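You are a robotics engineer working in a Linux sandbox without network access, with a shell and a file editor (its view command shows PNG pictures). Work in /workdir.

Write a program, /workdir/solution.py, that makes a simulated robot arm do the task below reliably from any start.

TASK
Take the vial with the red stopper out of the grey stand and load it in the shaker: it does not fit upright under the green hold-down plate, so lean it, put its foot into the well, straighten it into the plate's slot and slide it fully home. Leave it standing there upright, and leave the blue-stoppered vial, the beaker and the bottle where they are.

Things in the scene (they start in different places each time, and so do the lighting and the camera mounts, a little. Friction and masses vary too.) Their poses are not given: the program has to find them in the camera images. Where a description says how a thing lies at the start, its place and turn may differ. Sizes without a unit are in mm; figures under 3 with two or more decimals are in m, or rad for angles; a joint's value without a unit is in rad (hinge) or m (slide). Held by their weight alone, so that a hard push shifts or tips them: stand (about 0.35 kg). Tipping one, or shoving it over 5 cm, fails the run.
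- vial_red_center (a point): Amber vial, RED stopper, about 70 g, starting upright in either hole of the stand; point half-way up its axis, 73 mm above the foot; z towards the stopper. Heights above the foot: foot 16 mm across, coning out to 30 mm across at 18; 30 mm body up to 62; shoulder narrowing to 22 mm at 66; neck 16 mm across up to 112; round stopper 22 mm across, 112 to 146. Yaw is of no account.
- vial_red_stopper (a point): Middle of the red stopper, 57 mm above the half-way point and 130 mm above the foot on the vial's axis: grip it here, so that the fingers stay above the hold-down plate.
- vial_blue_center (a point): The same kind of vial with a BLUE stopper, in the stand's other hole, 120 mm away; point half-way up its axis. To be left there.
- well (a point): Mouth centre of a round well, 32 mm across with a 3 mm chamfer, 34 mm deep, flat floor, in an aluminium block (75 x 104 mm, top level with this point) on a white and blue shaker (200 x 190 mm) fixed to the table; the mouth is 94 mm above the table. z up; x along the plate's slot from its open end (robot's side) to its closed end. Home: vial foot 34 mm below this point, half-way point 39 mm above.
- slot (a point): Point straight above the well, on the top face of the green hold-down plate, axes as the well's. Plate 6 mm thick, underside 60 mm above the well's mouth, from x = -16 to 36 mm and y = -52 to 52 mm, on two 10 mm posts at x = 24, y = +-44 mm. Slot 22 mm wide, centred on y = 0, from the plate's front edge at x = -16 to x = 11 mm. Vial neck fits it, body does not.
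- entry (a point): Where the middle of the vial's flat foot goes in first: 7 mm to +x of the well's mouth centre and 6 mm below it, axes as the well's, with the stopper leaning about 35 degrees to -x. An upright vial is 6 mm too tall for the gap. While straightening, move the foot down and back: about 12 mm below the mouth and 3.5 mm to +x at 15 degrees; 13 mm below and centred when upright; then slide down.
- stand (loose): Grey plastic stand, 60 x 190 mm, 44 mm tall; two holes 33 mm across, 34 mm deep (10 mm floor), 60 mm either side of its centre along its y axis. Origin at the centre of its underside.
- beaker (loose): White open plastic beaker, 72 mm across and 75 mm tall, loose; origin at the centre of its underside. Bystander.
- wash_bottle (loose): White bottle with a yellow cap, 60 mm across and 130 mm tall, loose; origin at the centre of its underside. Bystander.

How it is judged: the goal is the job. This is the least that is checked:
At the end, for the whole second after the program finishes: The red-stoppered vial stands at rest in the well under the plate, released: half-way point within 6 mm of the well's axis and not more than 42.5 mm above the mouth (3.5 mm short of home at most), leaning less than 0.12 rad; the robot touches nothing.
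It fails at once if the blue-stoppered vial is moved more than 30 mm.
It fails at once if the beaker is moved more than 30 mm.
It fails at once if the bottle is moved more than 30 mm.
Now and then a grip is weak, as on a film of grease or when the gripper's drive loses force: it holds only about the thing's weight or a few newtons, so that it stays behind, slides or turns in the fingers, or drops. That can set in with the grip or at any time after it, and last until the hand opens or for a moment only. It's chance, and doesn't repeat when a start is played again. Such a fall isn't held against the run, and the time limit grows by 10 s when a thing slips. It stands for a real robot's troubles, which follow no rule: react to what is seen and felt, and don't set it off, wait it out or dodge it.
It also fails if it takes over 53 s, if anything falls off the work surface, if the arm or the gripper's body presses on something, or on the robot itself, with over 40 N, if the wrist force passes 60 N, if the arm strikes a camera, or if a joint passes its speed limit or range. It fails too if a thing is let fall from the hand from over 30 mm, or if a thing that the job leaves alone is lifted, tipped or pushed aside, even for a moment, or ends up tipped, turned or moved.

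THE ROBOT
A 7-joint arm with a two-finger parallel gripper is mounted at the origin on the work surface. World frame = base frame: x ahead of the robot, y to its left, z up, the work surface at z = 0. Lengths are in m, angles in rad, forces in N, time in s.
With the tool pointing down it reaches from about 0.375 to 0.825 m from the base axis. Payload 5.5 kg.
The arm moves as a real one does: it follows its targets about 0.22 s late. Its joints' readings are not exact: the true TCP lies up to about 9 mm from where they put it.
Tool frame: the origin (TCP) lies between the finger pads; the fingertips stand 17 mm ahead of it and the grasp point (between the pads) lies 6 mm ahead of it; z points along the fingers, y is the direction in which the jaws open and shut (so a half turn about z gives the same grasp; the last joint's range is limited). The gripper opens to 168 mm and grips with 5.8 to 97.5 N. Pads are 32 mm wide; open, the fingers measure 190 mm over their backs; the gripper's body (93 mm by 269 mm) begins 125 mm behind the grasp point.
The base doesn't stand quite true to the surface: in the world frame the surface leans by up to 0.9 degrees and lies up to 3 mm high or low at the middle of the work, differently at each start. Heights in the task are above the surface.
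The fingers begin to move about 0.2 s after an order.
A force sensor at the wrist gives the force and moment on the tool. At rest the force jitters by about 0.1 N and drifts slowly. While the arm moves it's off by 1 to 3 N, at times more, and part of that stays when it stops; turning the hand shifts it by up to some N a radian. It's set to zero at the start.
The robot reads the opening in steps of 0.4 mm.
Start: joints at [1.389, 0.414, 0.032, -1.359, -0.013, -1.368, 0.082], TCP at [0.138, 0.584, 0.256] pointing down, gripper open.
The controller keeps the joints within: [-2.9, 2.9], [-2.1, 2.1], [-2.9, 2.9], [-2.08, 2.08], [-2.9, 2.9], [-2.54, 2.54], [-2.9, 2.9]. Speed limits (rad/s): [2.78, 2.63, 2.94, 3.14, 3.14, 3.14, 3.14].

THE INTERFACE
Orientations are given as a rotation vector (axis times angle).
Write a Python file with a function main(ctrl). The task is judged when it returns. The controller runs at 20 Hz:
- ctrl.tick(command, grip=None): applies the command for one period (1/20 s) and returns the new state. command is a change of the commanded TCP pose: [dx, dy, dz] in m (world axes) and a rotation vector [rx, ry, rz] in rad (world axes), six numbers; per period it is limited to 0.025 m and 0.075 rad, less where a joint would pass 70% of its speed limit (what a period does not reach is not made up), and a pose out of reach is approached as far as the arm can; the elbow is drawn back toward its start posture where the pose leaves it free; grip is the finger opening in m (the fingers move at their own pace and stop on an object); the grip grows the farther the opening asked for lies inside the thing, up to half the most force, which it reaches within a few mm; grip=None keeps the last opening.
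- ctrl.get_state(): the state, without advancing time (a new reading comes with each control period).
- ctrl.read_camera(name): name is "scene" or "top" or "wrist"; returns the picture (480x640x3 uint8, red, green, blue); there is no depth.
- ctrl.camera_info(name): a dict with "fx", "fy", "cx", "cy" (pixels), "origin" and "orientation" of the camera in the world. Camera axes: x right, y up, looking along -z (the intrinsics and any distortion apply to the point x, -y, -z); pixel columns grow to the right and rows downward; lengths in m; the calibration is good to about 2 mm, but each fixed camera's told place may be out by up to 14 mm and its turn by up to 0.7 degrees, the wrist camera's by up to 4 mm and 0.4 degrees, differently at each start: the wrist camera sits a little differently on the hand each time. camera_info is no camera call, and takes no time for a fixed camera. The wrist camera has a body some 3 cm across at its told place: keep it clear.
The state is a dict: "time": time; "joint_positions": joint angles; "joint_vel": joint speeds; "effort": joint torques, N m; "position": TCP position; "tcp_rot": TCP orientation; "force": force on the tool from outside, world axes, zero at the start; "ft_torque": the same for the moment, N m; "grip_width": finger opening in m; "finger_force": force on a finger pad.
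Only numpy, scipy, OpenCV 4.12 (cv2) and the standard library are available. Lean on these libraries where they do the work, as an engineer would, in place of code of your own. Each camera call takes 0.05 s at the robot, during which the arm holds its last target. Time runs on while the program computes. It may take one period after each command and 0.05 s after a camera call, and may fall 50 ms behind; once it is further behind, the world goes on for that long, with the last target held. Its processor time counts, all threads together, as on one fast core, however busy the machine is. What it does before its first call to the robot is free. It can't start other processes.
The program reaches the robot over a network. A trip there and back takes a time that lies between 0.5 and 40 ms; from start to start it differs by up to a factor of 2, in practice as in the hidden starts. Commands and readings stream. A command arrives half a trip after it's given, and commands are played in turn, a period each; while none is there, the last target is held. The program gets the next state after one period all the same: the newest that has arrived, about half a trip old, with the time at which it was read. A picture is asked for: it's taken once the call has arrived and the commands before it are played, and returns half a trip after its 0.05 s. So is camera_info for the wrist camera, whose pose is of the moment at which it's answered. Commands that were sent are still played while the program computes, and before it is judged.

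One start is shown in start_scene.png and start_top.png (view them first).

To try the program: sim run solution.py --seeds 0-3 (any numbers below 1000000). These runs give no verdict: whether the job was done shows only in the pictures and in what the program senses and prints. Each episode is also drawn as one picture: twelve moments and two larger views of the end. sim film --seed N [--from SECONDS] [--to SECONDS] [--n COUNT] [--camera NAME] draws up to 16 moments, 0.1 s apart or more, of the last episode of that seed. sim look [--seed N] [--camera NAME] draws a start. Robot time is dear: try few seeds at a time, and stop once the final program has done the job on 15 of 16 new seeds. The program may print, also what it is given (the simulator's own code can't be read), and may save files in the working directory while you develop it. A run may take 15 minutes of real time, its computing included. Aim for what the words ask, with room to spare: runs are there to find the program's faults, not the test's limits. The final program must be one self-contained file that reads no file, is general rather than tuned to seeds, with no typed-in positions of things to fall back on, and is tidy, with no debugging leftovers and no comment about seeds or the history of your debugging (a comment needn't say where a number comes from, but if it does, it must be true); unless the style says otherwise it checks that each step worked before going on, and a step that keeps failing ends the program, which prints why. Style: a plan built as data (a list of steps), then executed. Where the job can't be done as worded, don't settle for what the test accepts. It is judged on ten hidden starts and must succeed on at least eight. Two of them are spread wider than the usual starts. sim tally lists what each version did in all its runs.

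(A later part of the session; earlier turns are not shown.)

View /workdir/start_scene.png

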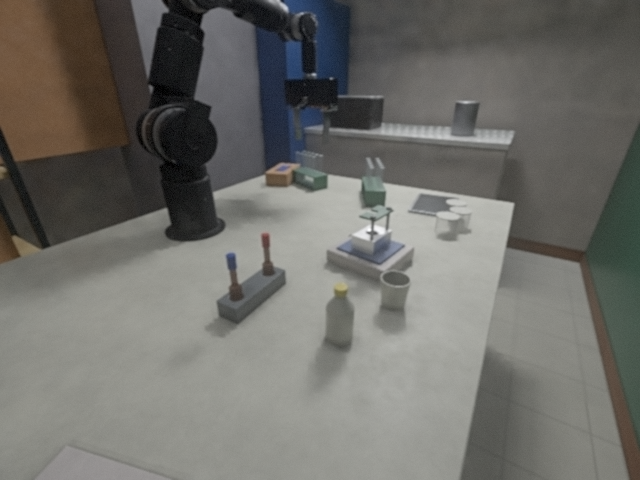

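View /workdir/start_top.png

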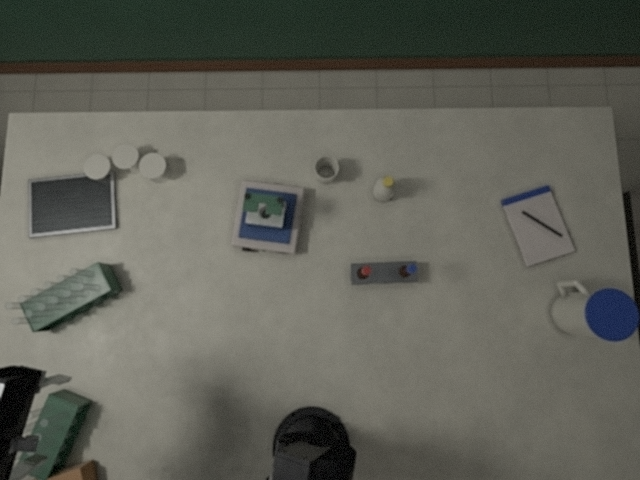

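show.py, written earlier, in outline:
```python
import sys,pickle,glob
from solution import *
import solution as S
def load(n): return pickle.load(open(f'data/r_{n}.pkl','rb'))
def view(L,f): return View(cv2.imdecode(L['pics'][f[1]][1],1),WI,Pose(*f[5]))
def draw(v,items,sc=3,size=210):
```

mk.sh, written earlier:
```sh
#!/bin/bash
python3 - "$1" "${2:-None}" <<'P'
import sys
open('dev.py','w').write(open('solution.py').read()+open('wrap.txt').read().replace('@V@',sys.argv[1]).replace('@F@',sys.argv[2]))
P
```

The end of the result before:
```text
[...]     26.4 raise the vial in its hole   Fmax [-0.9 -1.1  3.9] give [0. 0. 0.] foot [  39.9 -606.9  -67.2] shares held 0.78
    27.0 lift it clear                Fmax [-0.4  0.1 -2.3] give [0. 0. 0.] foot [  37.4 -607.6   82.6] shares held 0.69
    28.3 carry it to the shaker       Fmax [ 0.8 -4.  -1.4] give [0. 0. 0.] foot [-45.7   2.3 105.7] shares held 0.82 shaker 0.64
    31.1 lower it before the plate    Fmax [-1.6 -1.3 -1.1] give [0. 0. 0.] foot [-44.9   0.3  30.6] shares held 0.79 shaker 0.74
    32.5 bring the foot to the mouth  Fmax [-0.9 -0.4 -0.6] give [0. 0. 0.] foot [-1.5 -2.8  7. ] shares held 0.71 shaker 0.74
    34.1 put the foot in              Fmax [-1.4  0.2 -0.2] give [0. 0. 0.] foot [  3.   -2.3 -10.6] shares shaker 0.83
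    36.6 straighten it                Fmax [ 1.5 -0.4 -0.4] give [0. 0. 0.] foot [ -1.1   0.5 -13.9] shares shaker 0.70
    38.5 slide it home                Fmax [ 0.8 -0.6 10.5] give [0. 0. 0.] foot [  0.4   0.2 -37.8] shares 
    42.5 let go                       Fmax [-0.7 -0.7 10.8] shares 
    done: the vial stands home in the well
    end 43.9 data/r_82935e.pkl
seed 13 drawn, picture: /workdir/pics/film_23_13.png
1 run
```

```bash
cd /workdir; cat > t9.py <<'E'
from show import *
import time
def job_from(n):
    L=load(n);j=Job.__new__(Job);last=lambda k:[f for f in L['fits'] if f[0]==k][-1]
    j.well=Pose(*last('shaker')[3]);j.stand=Pose(*last('stand')[3]);f=last('vial');j.vial=Pose(*f[4])*Pose(*f[3])
    im=[p for p in L['pics'] if p[0]=='top'][0];v=View(cv2.imdecode(im[1],1),L['info']['top'],camera_pose(L['info']['top']));j.bottle=spots(v,'yellow',.125,8)[0];j.where='astray';return j
if __name__=="__main__":
  for n in ('2d15cd','34291a'):
    j=job_from(n);print(n,j.vial.p*1e3,j.vial.z*100,'in well',j.well.inv()(j.vial.p)*1e3,'r',np.hypot(*j.vial.p[:2]))
    base=Pose.from_axes(j.vial.p,j.vial.z,np.cross(j.vial.z,(.01,0,1)))
    for t in (50,60,70,80,90,-50,-70,-90):
        vs=[base*Pose(R=turn('z',r)) for r in (0,np.pi)];v=min(vs,key=lambda v:(v*grip_pose(t*DEG)).z[2])
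        T=[v*backed_off(grip_pose(t*DEG),s*MM) for s in (0,3,6)]
        print(t,'room',inverse(T)[1][0].round(2),'stand',round(j.best_heading(grip_pose(t*DEG))[1],2),'fing',j.clearance(T,FINGER_POINTS)*1e3,'bulk',j.clearance(T,BULK_POINTS)*1e3)
  rng=np.random.default_rng(0)
  for n in ('2d15cd','34291a','82935e'):
    j=job_from(n);ok=0;N=0;t0=time.time()
    while N<40:
        u=rng.random();c=j.stand.p*(1-u)+j.well((-.08,0,0))*u+rng.normal(0,.06,3);a=rng.uniform(0,6.28);z=np.array([np.cos(a),np.sin(a),0])
        c[2]=j.well.p[2]-.094+.015;v=Pose.from_axes(c+.07*z,z,np.cross(UP,z))
        if j.clearance([v],np.array([[0,0,h] for h in np.linspace(-.13,.016,8)]))[0]<.008: continue
        N+=1;j.vial=v
        try: j.choose_rescue_grip();ok+=1
        except StepFailed: pass
    print(n,ok/N,(time.time()-t0)/N)
E
python3 t9.py
```

```text
2d15cd [565.2 -60.8   9.5] [ 92.5 -37.4  -5.8] in well [ 116.3 -120.2  -79.6] r 0.5684634964654547
50 room 0.01 stand 0.11 fing [-5.3 -3.1 -0.9] bulk [-15.7 -16.4 -17.2]
60 room -0.01 stand -0.09 fing [-4.2 -1.6  0.9] bulk [-6.1 -7.6 -7.3]
70 room -0.0 stand -0.11 fing [-2.4 -0.4  0.8] bulk [-6.1 -6.1 -6.1]
80 room 0.03 stand -0.25 fing [-0.7  0.   0.7] bulk [3.6 3.  2.4]
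90 room 0.09 stand -0.28 fing [0.8 1.  1.1] bulk [21.  20.9 22.4]
-50 room 0.1 stand 0.11 fing [-5.3 -3.1 -0.9] bulk [-15.7 -16.4 -17.2]
-70 room 0.44 stand -0.11 fing [-2.4 -0.4  0.8] bulk [-6.1 -6.1 -6.1]
-90 room 0.43 stand -0.33 fing [0.8 1.  1.1] bulk [21.  20.9 22.4]
34291a [433.5 127.   11.8] [-97.2  23.1  -3.5] in well [-148.2 -123.7  -77.1] r 0.45171506511380066
50 room -0.64 stand 0.25 fing [-2.4 -0.2  2.1] bulk [78.  80.2 82.4]
60 room -0.56 stand 0.26 fing [-1.2  1.4  3.9] bulk [74.2 75.8 77.3]
70 room -0.45 stand 0.29 fing [0.6 3.4 6.2] bulk [74.6 75.7 76.7]
80 room -0.22 stand -0.01 fing [2.9 5.8 8.7] bulk [53.9 56.8 59.8]
90 room -0.01 stand -0.02 fing [ 5.6  8.6 11.6] bulk [48.4 51.4 53.7]
-50 room -0.64 stand 0.25 fing [-2.4 -0.2  2.1] bulk [78.  80.2 82.4]
-70 room -0.45 stand 0.19 fing [0.6 3.4 6.2] bulk [74.6 75.7 76.7]
-90 room -0.01 stand -0.1 fing [ 5.6  8.6 11.6] bulk [48.4 51.4 53.7]
2d15cd 0.0 0.11573162078857421
34291a 0.55 0.129878968000412
82935e 0.325 0.0991823673248291
```

```bash
cd /workdir; ./mk.sh 1; sim run dev.py --seeds 20-27 > o1.txt; grep -E "^seed.*(ran|stop)|peaks|failed|done|giving|end |Trace|Error|pads" o1.txt; grep -E "put the foot|straighten|slide it" o1.txt | cut -c1-110
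```

```text
seed 20: ran (30.9 s, 0.45 s of it while the program computed)
  peaks (forces smoothed over 0.04 s; joint_speed as a share of its limit): {'wrist_N': 9.5, 'joint_speed': 0.35}
    'grip the stopper' failed: the grip is weak (13.4 N)
    done: the vial stands home in the well
    end 29.4 data/r_47733b.pkl
seed 21: ran (26.25 s, 0.11 s of it while the program computed)
  peaks (forces smoothed over 0.04 s; joint_speed as a share of its limit): {'wrist_N': 12.13, 'joint_speed': 0.41}
    done: the vial stands home in the well
    end 24.8 data/r_6ef29a.pkl
seed 22: ran (26.27 s, 0.17 s of it while the program computed)
  peaks (forces smoothed over 0.04 s; joint_speed as a share of its limit): {'wrist_N': 9.51, 'joint_speed': 0.38}
    done: the vial stands home in the well
    end 24.9 data/r_231994.pkl
seed 23: ran (61.22 s, 0.75 s of it while the program computed)
  peaks (forces smoothed over 0.04 s; joint_speed as a share of its limit): {'wrist_N': 11.77, 'joint_speed': 0.41}
    'carry it to the shaker' failed: the vial's foot has moved 45 mm in the hand
    done: the vial stands home in the well
    end 59.8 data/r_2f3dc7.pkl
seed 24: ran (25.53 s, 0.38 s of it while the program computed)
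  peaks (forces smoothed over 0.04 s; joint_speed as a share of its limit): {'wrist_N': 11.59, 'joint_speed': 0.42}
    done: the vial stands home in the well
    end 24.1 data/r_859b4d.pkl
seed 25: ran (30.24 s, 0.39 s of it while the program computed)
  peaks (forces smoothed over 0.04 s; joint_speed as a share of its limit): {'wrist_N': 9.27, 'joint_speed': 0.38}
    'raise the vial in its hole' failed: the vial's foot has moved 5 mm in the hand
    done: the vial stands home in the well
    end 28.8 data/r_bcefaf.pkl
seed 26: ran (25.87 s, 0.12 s of it while the program computed)
  peaks (forces smoothed over 0.04 s; joint_speed as a share of its limit): {'wrist_N': 11.84, 'joint_speed': 0.43}
    done: the vial stands home in the well
    end 24.5 data/r_9a293d.pkl
seed 27: ran (25.94 s, 0.14 s of it while the program computed)
  peaks (forces smoothed over 0.04 s; joint_speed as a share of its limit): {'wrist_N': 11.61, 'joint_speed': 0.27}
    done: the vial stands home in the well
    end 24.5 data/r_bff5f5.pkl
    20.0 put the foot in              Fmax [ 1.2 -0.  -1.1] give [0. 0. 0.] foot [  2.8  -1.3 -11.6] shares sh
    22.6 straighten it                Fmax [ 1.6 -0.6 -2. ] give [0. 0. 0.] foot [ -0.9   0.6 -12.5] shares sh
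    24.5 slide it home                Fmax [0.8 0.4 7.4] give [0. 0. 0.] foot [  0.2   0.2 -36.1] shares 
    15.4 put the foot in              Fmax [-0.6  1.1  0. ] give [0. 0. 0.] foot [  3.1  -2.  -11.4] shares sh
    18.0 straighten it                Fmax [-1.6  1.1  0.7] give [0. 0. 0.] foot [ -2.2   1.  -12. ] shares sh
    20.0 slide it home                Fmax [-1.6  0.7 11.4] give [0. 0. 0.] foot [ -0.3   0.2 -36.2] shares 
    15.3 put the foot in              Fmax [-0.6  0.9  0.8] give [0. 0. 0.] foot [  3.2  -1.3 -10.3] shares sh
    17.9 straighten it                Fmax [-1.6 -0.4  0.4] give [0. 0. 0.] foot [ -0.4   0.7 -12.3] shares sh
    19.7 slide it home                Fmax [-1.2  0.3  9.5] give [0. 0. 0.] foot [  0.4   0.2 -37.1] shares 
    51.3 put the foot in              Fmax [ 0.1 -0.7 -0.8] give [0. 0. 0.] foot [  3.1  -2.4 -10.6] shares sh
    53.8 straighten it                Fmax [ 0.3  0.2 -1.4] give [0. 0. 0.] foot [ -2.4   0.5 -12.6] shares sh
    55.7 slide it home                Fmax [-0.8  0.1  9.2] give [0. 0. 0.] foot [  0.2   0.3 -33.9] shares 
    15.1 put the foot in              Fmax [-0.   0.3  1. ] give [0. 0. 0.] foot [  2.5   0.1 -11.7] shares sh
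    17.7 straighten it                Fmax [ 1.6  0.5 -0.2] give [0. 0. 0.] foot [ -0.3   0.1 -12.2] shares sh
    19.5 slide it home                Fmax [0.4 0.5 9.9] give [0. 0. 0.] foot [  0.    0.2 -34.5] shares 
    19.4 put the foot in              Fmax [-1.1 -0.3 -0.3] give [0. 0. 0.] foot [  2.8  -1.2 -11.3] shares sh
    21.9 straighten it                Fmax [-0.8  0.8  0.6] give [0. 0. 0.] foot [ -1.    0.7 -12.5] shares sh
    23.8 slide it home                Fmax [-0.1  0.1 10.6] give [0. 0. 0.] foot [  0.    0.2 -35.8] shares 
    15.2 put the foot in              Fmax [-1.4  0.2  0.6] give [0. 0. 0.] foot [  2.3  -0.1 -11.2] shares sh
    17.8 straighten it                Fmax [-1.4  0.1 -0.6] give [0. 0. 0.] foot [  0.1   0.8 -11.5] shares sh
    19.7 slide it home                Fmax [-0.2 -0.   9.5] give [0. 0. 0.] foot [  0.    0.2 -34.9] shares 
    14.9 put the foot in              Fmax [-1.2  0.4 -0.8] give [0. 0. 0.] foot [  1.7  -1.2 -11. ] shares sh
    17.5 straighten it                Fmax [-1.2  0.4 -0.8] give [0. 0. 0.] foot [  0.5   0.7 -12.2] shares sh
    19.3 slide it home                Fmax [-1.4  0.  10.9] give [0. 0. 0.] foot [  0.5   0.2 -36.8] shares
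```

```bash
cd /workdir; sed -n '/^seed 23: /,/^seed 24/p;/^seed 25: /,/^seed 26/p' o1.txt; python3 show.py 2f3dc7 0 held; cp m.png m0.png; python3 show.py bcefaf 0 held,vial; python3 - <<'E'
from show import *
for n in ('2f3dc7','bcefaf','47733b'):
    L=load(n);p=None
    for c,g,s,st in L['ticks']:
        k=(round(s['grip_width']*1e3),round(s['finger_force']/5))
        if k!=p and g==SHUT: print(n,'%.2f'%s['time'],st,k[0],round(s['finger_force'],1))
        p=k
E
```

View /workdir/m.png

```text
seed 23: ran (61.22 s, 0.75 s of it while the program computed)
  peaks (forces smoothed over 0.04 s; joint_speed as a share of its limit): {'wrist_N': 11.77, 'joint_speed': 0.41}
  printed:
    0.0 look at the shaker           Fmax [0.1 4.9 0.1] shares shaker 0.75
    2.7 look at the stand            Fmax [-2.  -3.9  0.8] shares stand 0.95
    4.6 approach the vial            Fmax [-2.6  0.8  2. ] shares stand 0.98 vial 0.73
    5.9 grip the stopper             Fmax [-0.4  0.5  2.1] give [0. 0. 0.] foot [  69.6 -321.2  -84.1] shares stand 0.91 vial 0.76
    8.1 raise the vial in its hole   Fmax [ 1.1 -0.3 -2. ] give [0. 0. 0.] foot [  69.6 -320.8  -64.8] shares held 0.74
    8.7 lift it clear                Fmax [ 0.3 -0.2 -2.3] give [0. 0. 0.] foot [  66.8 -323.6   79.4] shares held 0.77
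    10.0 carry it to the shaker       Fmax [ 0.6  2.3 -3.3] give [0. 0. 0.] foot [-87.9  -1.2  93.8] shares held 0.65
    'carry it to the shaker' failed: the vial's foot has moved 45 mm in the hand
    12.0 draw the vial clear          Fmax [ 0.5 -0.2 -0.4] give [0. 0. 0.] foot [-89.1  -0.7  93.3] shares 
    12.7 stand it in the stand        Fmax [ 0.  -2.8 -0.5] give [0. 0. 0.] foot [  73.3 -314.8  -43.4] shares held 0.72 stand 0.77
    18.9 let go                       Fmax [0.5 1.2 1.7] shares 
    20.2 search for the vial          Fmax [ 0.  -3.5 -0. ] shares 
    22.0 measure how it lies          Fmax [1.1 4.4 1.9] shares vial 0.59
    24.9 approach the vial            Fmax [ 0.5 -6.2  0.4] shares vial 0.86
    28.5 grip the stopper             Fmax [-1.5  0.5  0.8] give [0. 0. 0.] foot [  68.9 -317.3  -87.5] shares vial 0.85
    30.7 draw the vial clear          Fmax [-0.4 -1.6 -3.7] give [0. 0. 0.] foot [  68.3 -319.    76.7] shares 
    32.1 stand it in the stand        Fmax [-4.4  3.8 -0.4] give [0. 0. 0.] foot [  65.7 -322.3  -72.9] shares held 0.90 stand 0.94
    39.2 let go                       Fmax [ 0.8 -0.8 -2. ] shares 
    40.6 approach the vial            Fmax [ 1.3  1.5 -1. ] shares stand 0.87 vial 0.60
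    42.1 grip the stopper             Fmax [ 0.7 -1.   1.4] give [0. 0. 0.] foot [  70.5 -317.3  -81.7] shares stand 0.83 vial 0.57
    44.3 raise the vial in its hole   Fmax [ 0.5 -0.9 -2.1] give [0. 0. 0.] foot [  66.7 -318.8  -62.5] shares held 0.74
    44.9 lift it clear                Fmax [-0.2 -1.2  2.1] give [0. 0. 0.] foot [  63.7 -320.4   81. ] shares held 0.81
    46.2 carry it to the shaker       Fmax [-2.1  3.3 -0.2] give [0. 0. 0.] foot [-42.9  -0.  108.5] shares held 0.82 shaker 0.74
    48.3 lower it before the plate    Fmax [-1.6  0.2 -0.5] give [0. 0. 0.] foot [-45.8   1.3  30.3] shares held 0.80 shaker 0.82
    49.6 bring the foot to the mouth  Fmax [-0.   0.1 -1.1] give [0. 0. 0.] foot [-2.6 -2.   6.8] shares held 0.80 shaker 0.70
    51.3 put the foot in              Fmax [ 0.1 -0.7 -0.8] give [0. 0. 0.] foot [  3.1  -2.4 -10.6] shares shaker 0.79
    53.8 straighten it                Fmax [ 0.3  0.2 -1.4] give [0. 0. 0.] foot [ -2.4   0.5 -12.6] shares shaker 0.73
    55.7 slide it home                Fmax [-0.8  0.1  9.2] give [0. 0. 0.] foot [  0.2   0.3 -33.9] shares 
    58.4 let go                       Fmax [-1.1  0.  12.2] shares 
    done: the vial stands home in the well
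    end 59.8 data/r_2f3dc7.pkl
seed 24: ran (25.53 s, 0.38 s of it while the program computed)
seed 25: ran (30.24 s, 0.39 s of it while the program computed)
  peaks (forces smoothed over 0.04 s; joint_speed as a share of its limit): {'wrist_N': 9.27, 'joint_speed': 0.38}
  printed:
    0.0 look at the shaker           Fmax [ 2.5 -3.3  2.7] shares shaker 0.65
    2.6 look at the stand            Fmax [-1.8 -2.1  2.1] shares stand 0.86
    4.8 approach the vial            Fmax [-1.4 -3.2 -0.2] shares stand 0.57 vial 0.82
    6.1 grip the stopper             Fmax [ 0.1 -0.4  2.6] give [0. 0. 0.] foot [-132.3 -402.4  -82. ] shares stand 0.72 vial 0.77
    8.2 raise the vial in its hole   Fmax [-0.6 -1.  -1.5] give [0. 0. 0.] foot [-127.9 -402.7  -62.3] shares held 0.76
    'raise the vial in its hole' failed: the vial's foot has moved 5 mm in the hand
    8.8 let go                       Fmax [-1.5  0.2 -1.6] shares 
    10.2 grip the stopper             Fmax [-0.4 -1.3  6.1] give [0. 0. 0.] foot [-133.  -400.7  -81.7] shares stand 0.67 vial 0.76
    12.6 raise the vial in its hole   Fmax [ 1.4 -0.9 -1.9] give [0. 0. 0.] foot [-130.2 -402.6  -62.3] shares held 0.78
    13.2 lift it clear                Fmax [-0.7  0.7 -2.3] give [0. 0. 0.] foot [-134.  -402.8   82.1] shares held 0.81
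    14.5 carry it to the shaker       Fmax [ 2.1 -3.4  1.1] give [0. 0. 0.] foot [-45.9  -0.8 106.4] shares held 0.75 shaker 0.64
    16.5 lower it before the plate    Fmax [-1.5  1.1 -1.9] give [0. 0. 0.] foot [-43.4   1.2  31.7] shares held 0.78 shaker 0.71
    17.8 bring the foot to the mouth  Fmax [-0.6  0.4 -1.1] give [0. 0. 0.] foot [-5.7 -2.7  6.4] shares held 0.77 shaker 0.76
    19.4 put the foot in              Fmax [-1.1 -0.3 -0.3] give [0. 0. 0.] foot [  2.8  -1.2 -11.3] shares shaker 0.87
    21.9 straighten it                Fmax [-0.8  0.8  0.6] give [0. 0. 0.] foot [ -1.    0.7 -12.5] shares shaker 0.81
    23.8 slide it home                Fmax [-0.1  0.1 10.6] give [0. 0. 0.] foot [  0.    0.2 -35.8] shares 
    27.4 let go                       Fmax [ 0.1  0.2 10.2] shares 
    done: the vial stands home in the well
    end 28.8 data/r_bcefaf.pkl
seed 26: ran (25.87 s, 0.12 s of it while the program computed)
2f3dc7 7.73 grip the stopper 29 0.0
2f3dc7 7.78 grip the stopper 25 0.0
2f3dc7 7.83 grip the stopper 23 0.0
2f3dc7 7.88 grip the stopper 21 48.8
2f3dc7 10.08 carry it to the shaker 21 34.3
2f3dc7 10.13 carry it to the shaker 22 29.2
2f3dc7 30.32 grip the stopper 27 0.0
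2f3dc7 30.37 grip the stopper 24 0.0
2f3dc7 30.42 grip the stopper 22 0.4
2f3dc7 30.47 grip the stopper 21 48.7
2f3dc7 31.52 draw the vial clear 21 38.3
2f3dc7 31.57 draw the vial clear 22 23.4
2f3dc7 31.62 draw the vial clear 22 22.1
2f3dc7 43.94 grip the stopper 29 0.0
2f3dc7 43.99 grip the stopper 25 0.0
2f3dc7 44.04 grip the stopper 23 0.0
2f3dc7 44.09 grip the stopper 21 48.7
bcefaf 7.78 grip the stopper 29 0.0
bcefaf 7.83 grip the stopper 25 0.0
bcefaf 7.88 grip the stopper 23 0.0
bcefaf 7.93 grip the stopper 21 48.7
bcefaf 12.18 grip the stopper 29 0.0
bcefaf 12.23 grip the stopper 25 0.0
bcefaf 12.28 grip the stopper 23 0.0
bcefaf 12.33 grip the stopper 21 48.7
47733b 8.49 grip the stopper 29 0.0
47733b 8.54 grip the stopper 25 0.0
47733b 8.59 grip the stopper 23 0.0
47733b 8.64 grip the stopper 21 48.7
47733b 8.79 grip the stopper 21 36.5
47733b 8.84 grip the stopper 22 14.9
47733b 12.00 grip the stopper 29 0.0
47733b 12.05 grip the stopper 25 0.0
47733b 12.10 grip the stopper 23 0.0
47733b 12.15 grip the stopper 21 48.8
```

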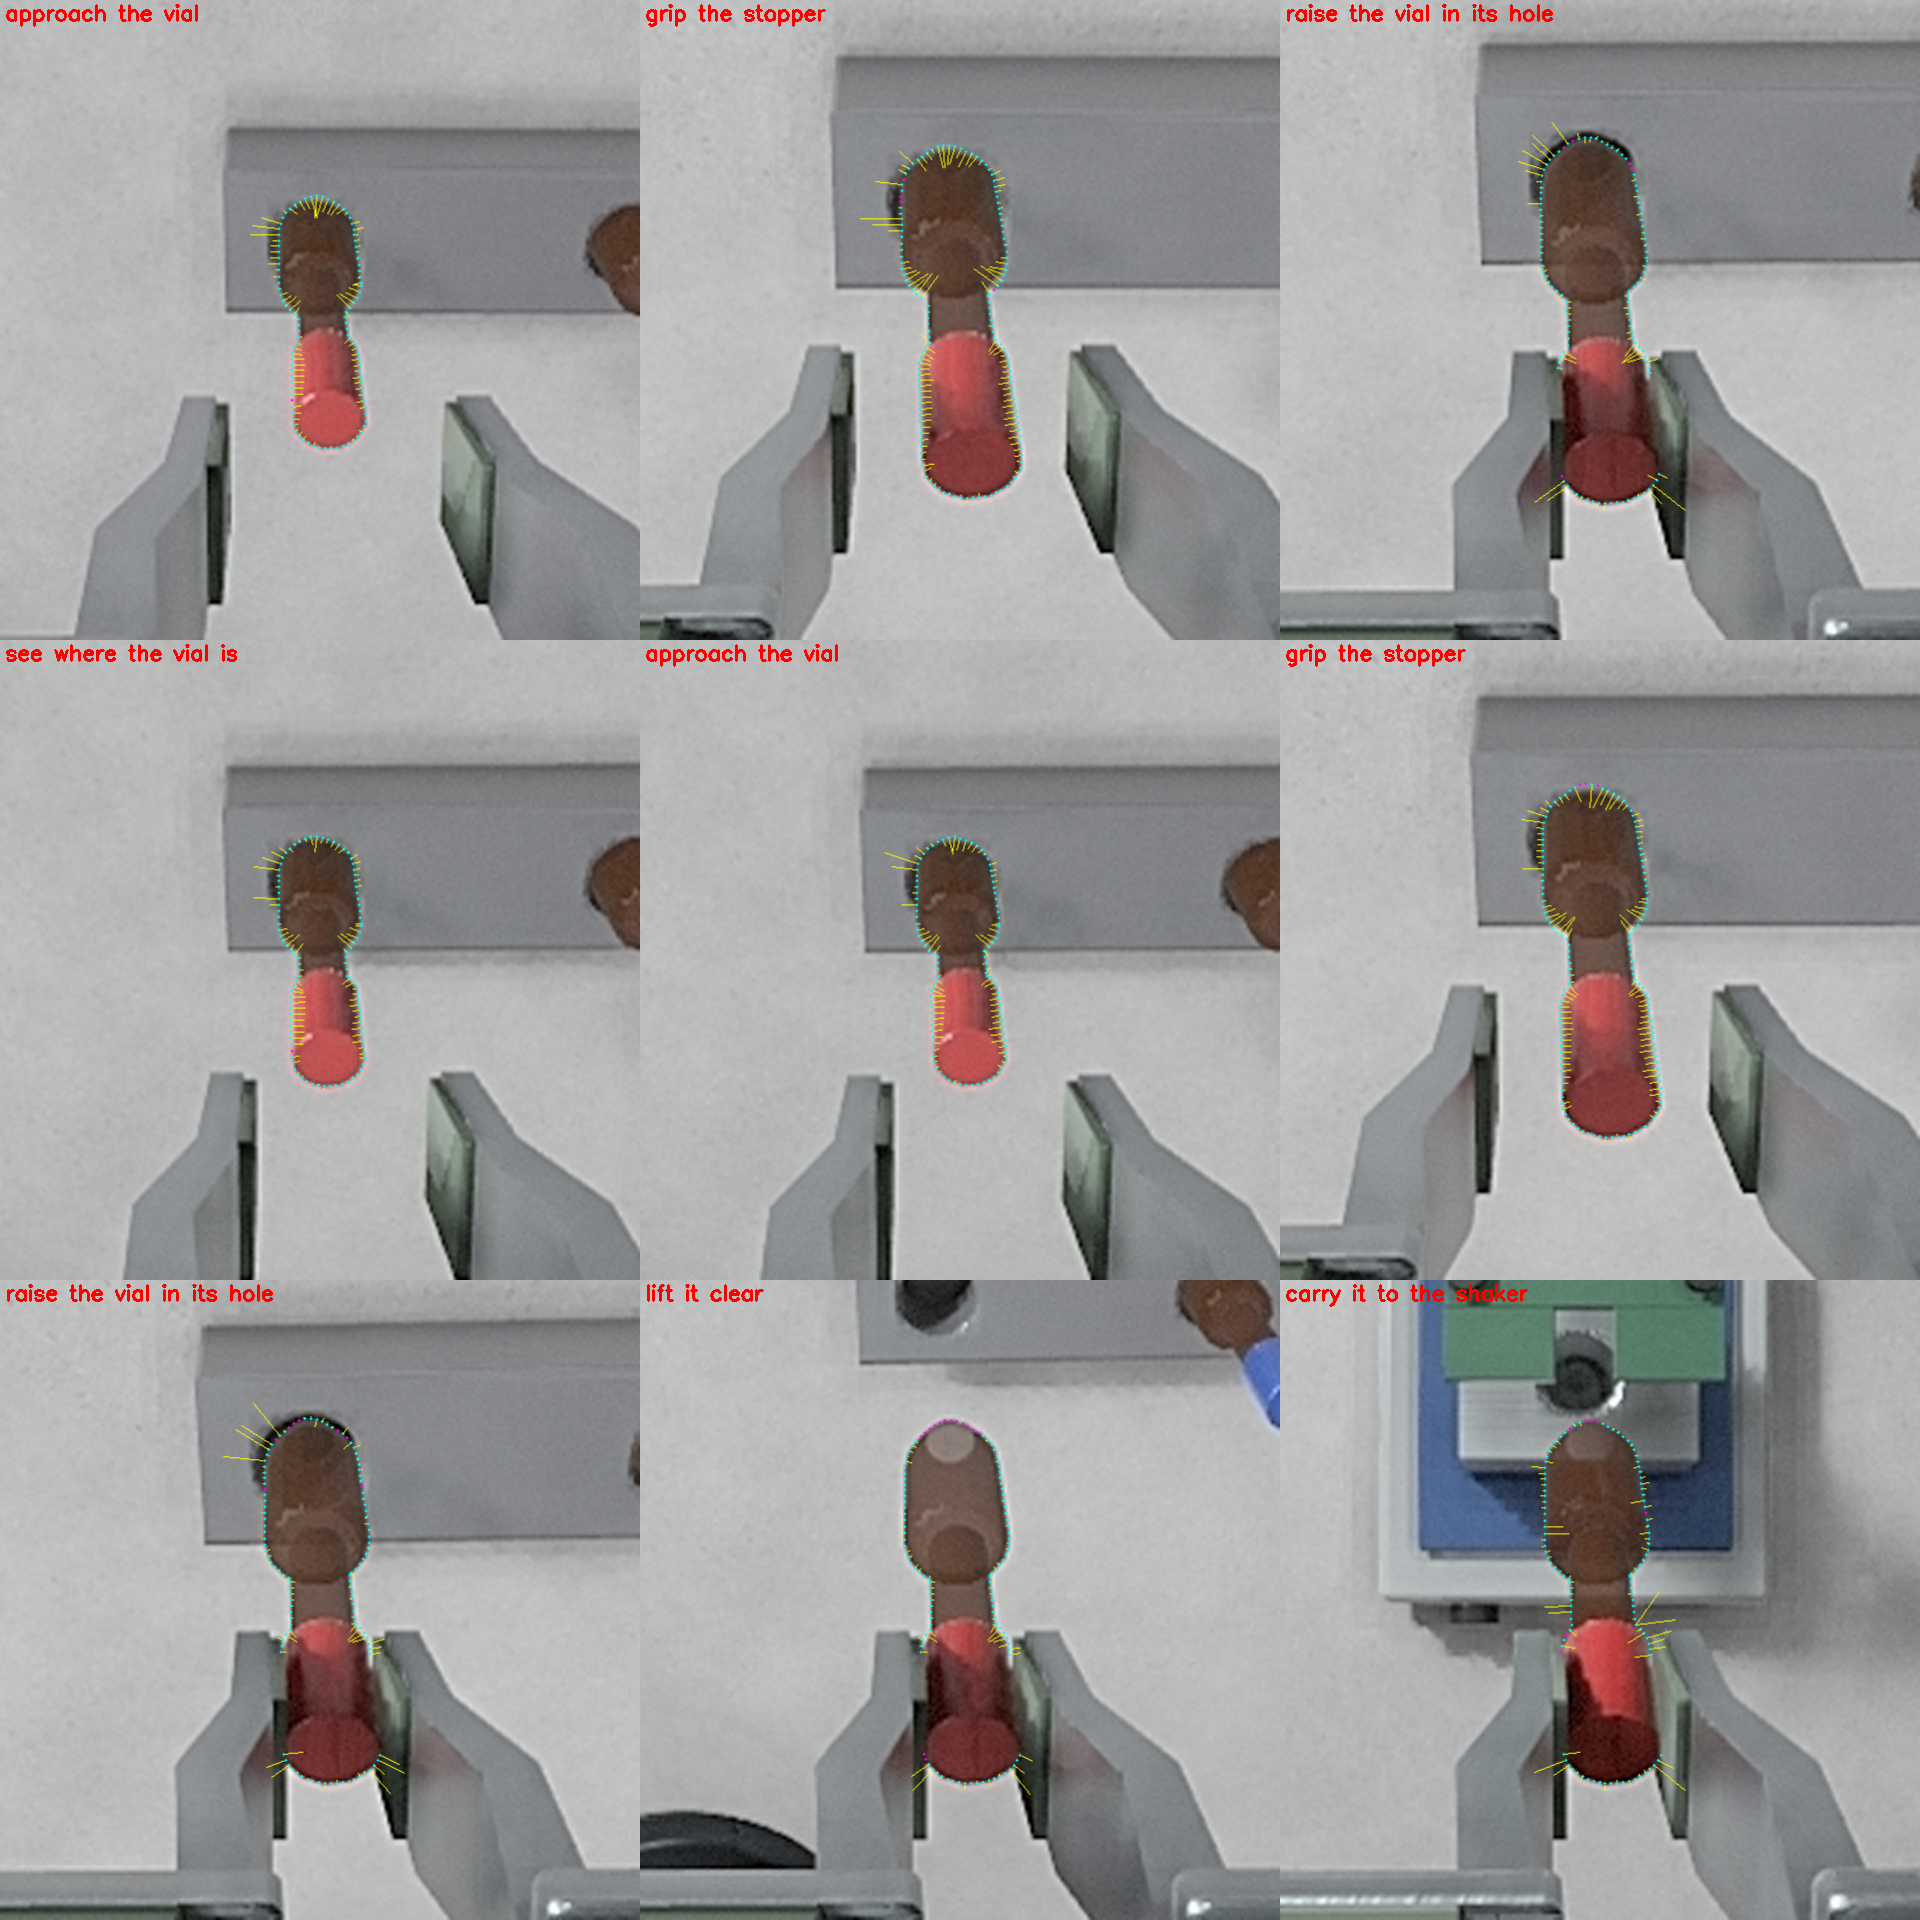

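```bash
cd /workdir; python3 - <<'E'
from show import *
L=load('2f3dc7');o=[];seen={}
for f in L['fits']:
    if f[0]=='held' and (f[1] not in seen or f[6]>seen[f[1]][6]): seen[f[1]]=f
for f in L['fits']:
    if f[0]=='held' and f is not seen[f[1]]: continue
    p=Pose(*f[4])*Pose(*f[3]);print(f[1],f[7][:14],f[0],p.p*1e3,p.z/DEG,round(f[6],2))
    if f[0] in('held','stand','vial') and f[7][:4] in('carr','stan','see ','meas') and len(o)<12:
        im=draw(view(L,f),[(dict(vial=VIAL,held=VIAL_IN_FINGERS,stand=STAND)[f[0]],p)],2,300 if f[0]!='held' else 200);im=cv2.resize(im,(500,500));cv2.putText(im,'%d %s'%(f[1],f[0]),(5,20),0,.7,(0,0,255),2);o.append(im)
sheet(o,4)
E
```

View /workdir/m.png

```text
0 calibrate the  pads [136.9 584.1 258.8] [ -0.   -0.1 -57.3] 0.8
2 look at the sh shaker [586.5 143.8  92.9] [ 0.4  0.5 57.3] 0.75
3 look at the st stand [ 576.9 -184.4  140.7] [ 0.4  0.4 57.3] 0.95
4 approach the v stand [ 576.2 -185.5  142.9] [-0.1  0.  57.3] 0.98
4 approach the v vial [ 578.1 -184.6  142.8] [ 0.4  0.3 57.3] 0.73
5 grip the stopp stand [ 577.1 -185.6  141.5] [-0.1  0.  57.3] 0.91
5 grip the stopp vial [ 578.5 -184.7  141.5] [ 0.4  0.2 57.3] 0.76
6 raise the vial held [ 577.4 -184.2  160.8] [-0.2  0.3 57.3] 0.74
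7 lift it clear held [ 577.4 -184.3  305. ] [ 0.9  0.6 57.3] 0.77
8 carry it to th held [471.1 173.2 313.3] [-13.4   4.   55.6] 0.65
9 stand it in th held [469.7 173.7 312.7] [-13.5   3.9  55.5] 0.72
10 stand it in th held [ 577.8 -184.8  311.9] [-0.4  0.2 57.3] 0.69
11 stand it in th stand [ 580.2 -181.1  160.1] [ 0.1  0.1 57.3] 0.6
12 stand it in th held [ 577.2 -185.3  202.2] [-0.3  0.1 57.3] 0.7
13 stand it in th stand [ 583.2 -179.7  171.1] [ 0.3  0.2 57.3] 0.77
14 see where the  stand [ 583.  -179.6  174.7] [ 0.5  0.2 57.3] 0.71
14 see where the  vial [ 580.2 -181.5  174.7] [ 0.7  0.4 57.3] 0.26
19 measure how it vial [ 588.6 -179.3  144.2] [ 6.9  1.5 56.9] 0.59
20 approach the v vial [ 590.3 -176.7  141.2] [ 5.6  2.3 57. ] 0.86
21 grip the stopp vial [ 592.8 -176.5  137.1] [ 6.5  2.8 56.9] 0.85
22 stand it in th held [ 592.5 -175.5  301.1] [ 7.4  2.5 56.8] 0.84
23 stand it in th held [ 582.8 -179.9  304.5] [ 0.5  0.3 57.3] 0.84
24 stand it in th stand [ 570.4 -184.7  142.4] [-1.1  0.6 57.3] 0.94
25 stand it in th held [ 583.  -179.1  235.3] [ 0.4  0.1 57.3] 0.9
26 stand it in th stand [ 570.  -185.4  141.7] [-1.7  0.2 57.3] 0.94
27 see where the  stand [ 569.7 -185.4  142.5] [-1.5 -0.  57.3] 0.95
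27 see where the  vial [ 574.3 -182.4  142.6] [-0.7  0.2 57.3] 0.63
28 approach the v stand [ 570.6 -186.   143.9] [-2.  -0.8 57.3] 0.87
28 approach the v vial [ 576.3 -182.4  144.1] [-1.2 -0.1 57.3] 0.6
29 grip the stopp stand [ 570.6 -187.3  143.5] [-2.  -0.9 57.3] 0.83
29 grip the stopp vial [ 576.9 -183.   143.8] [-0.9 -0.  57.3] 0.57
30 raise the vial held [ 576.4 -182.   163.1] [ 0.4  0.1 57.3] 0.74
31 lift it clear held [ 576.5 -182.   306.6] [ 1.5 -0.  57.3] 0.81
32 carry it to th held [472.2 172.4 307.9] [-31.5   8.3  47.2] 0.82
32 carry it to th shaker [585.2 142.4  92.5] [ 0.1  0.7 57.3] 0.74
33 lower it befor held [469.4 172.2 228. ] [-32.    8.2  46.8] 0.8
33 lower it befor shaker [586.1 141.3  91.3] [ 0.5  0.6 57.3] 0.82
34 bring the foot held [511.  159.1 206. ] [-31.8   8.1  47. ] 0.8
34 bring the foot shaker [586.1 141.9  92.7] [ 0.2  0.6 57.3] 0.7
35 put the foot i shaker [586.9 144.7  93.7] [ 0.5  0.4 57.3] 0.79
36 straighten it shaker [589.  144.6  95.1] [-0.6  0.7 57.3] 0.73
37 see where the  shaker [586.9 144.5  95.6] [ 0.7  0.3 57.3] 0.85
37 see where the  foot [586.2 144.3  57.9] [ 0.5  0.4 57.3] 0.48
37 see where the  foot [589.1 144.   65.8] [-2.   0.8 57.3] 0.2
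37 see where the  foot [590.6 143.4  75.3] [-4.3  1.3 57.1] 0.12
37 see where the  foot [590.2 143.4  84.8] [-22.5   7.1  52.2] 0.09
37 see where the  foot [593.6 143.2  87.3] [-27.4   7.8  49.7] 0.08
37 see where the  foot [599.  141.9  88.6] [-32.1   8.9  46.6] 0.09
```

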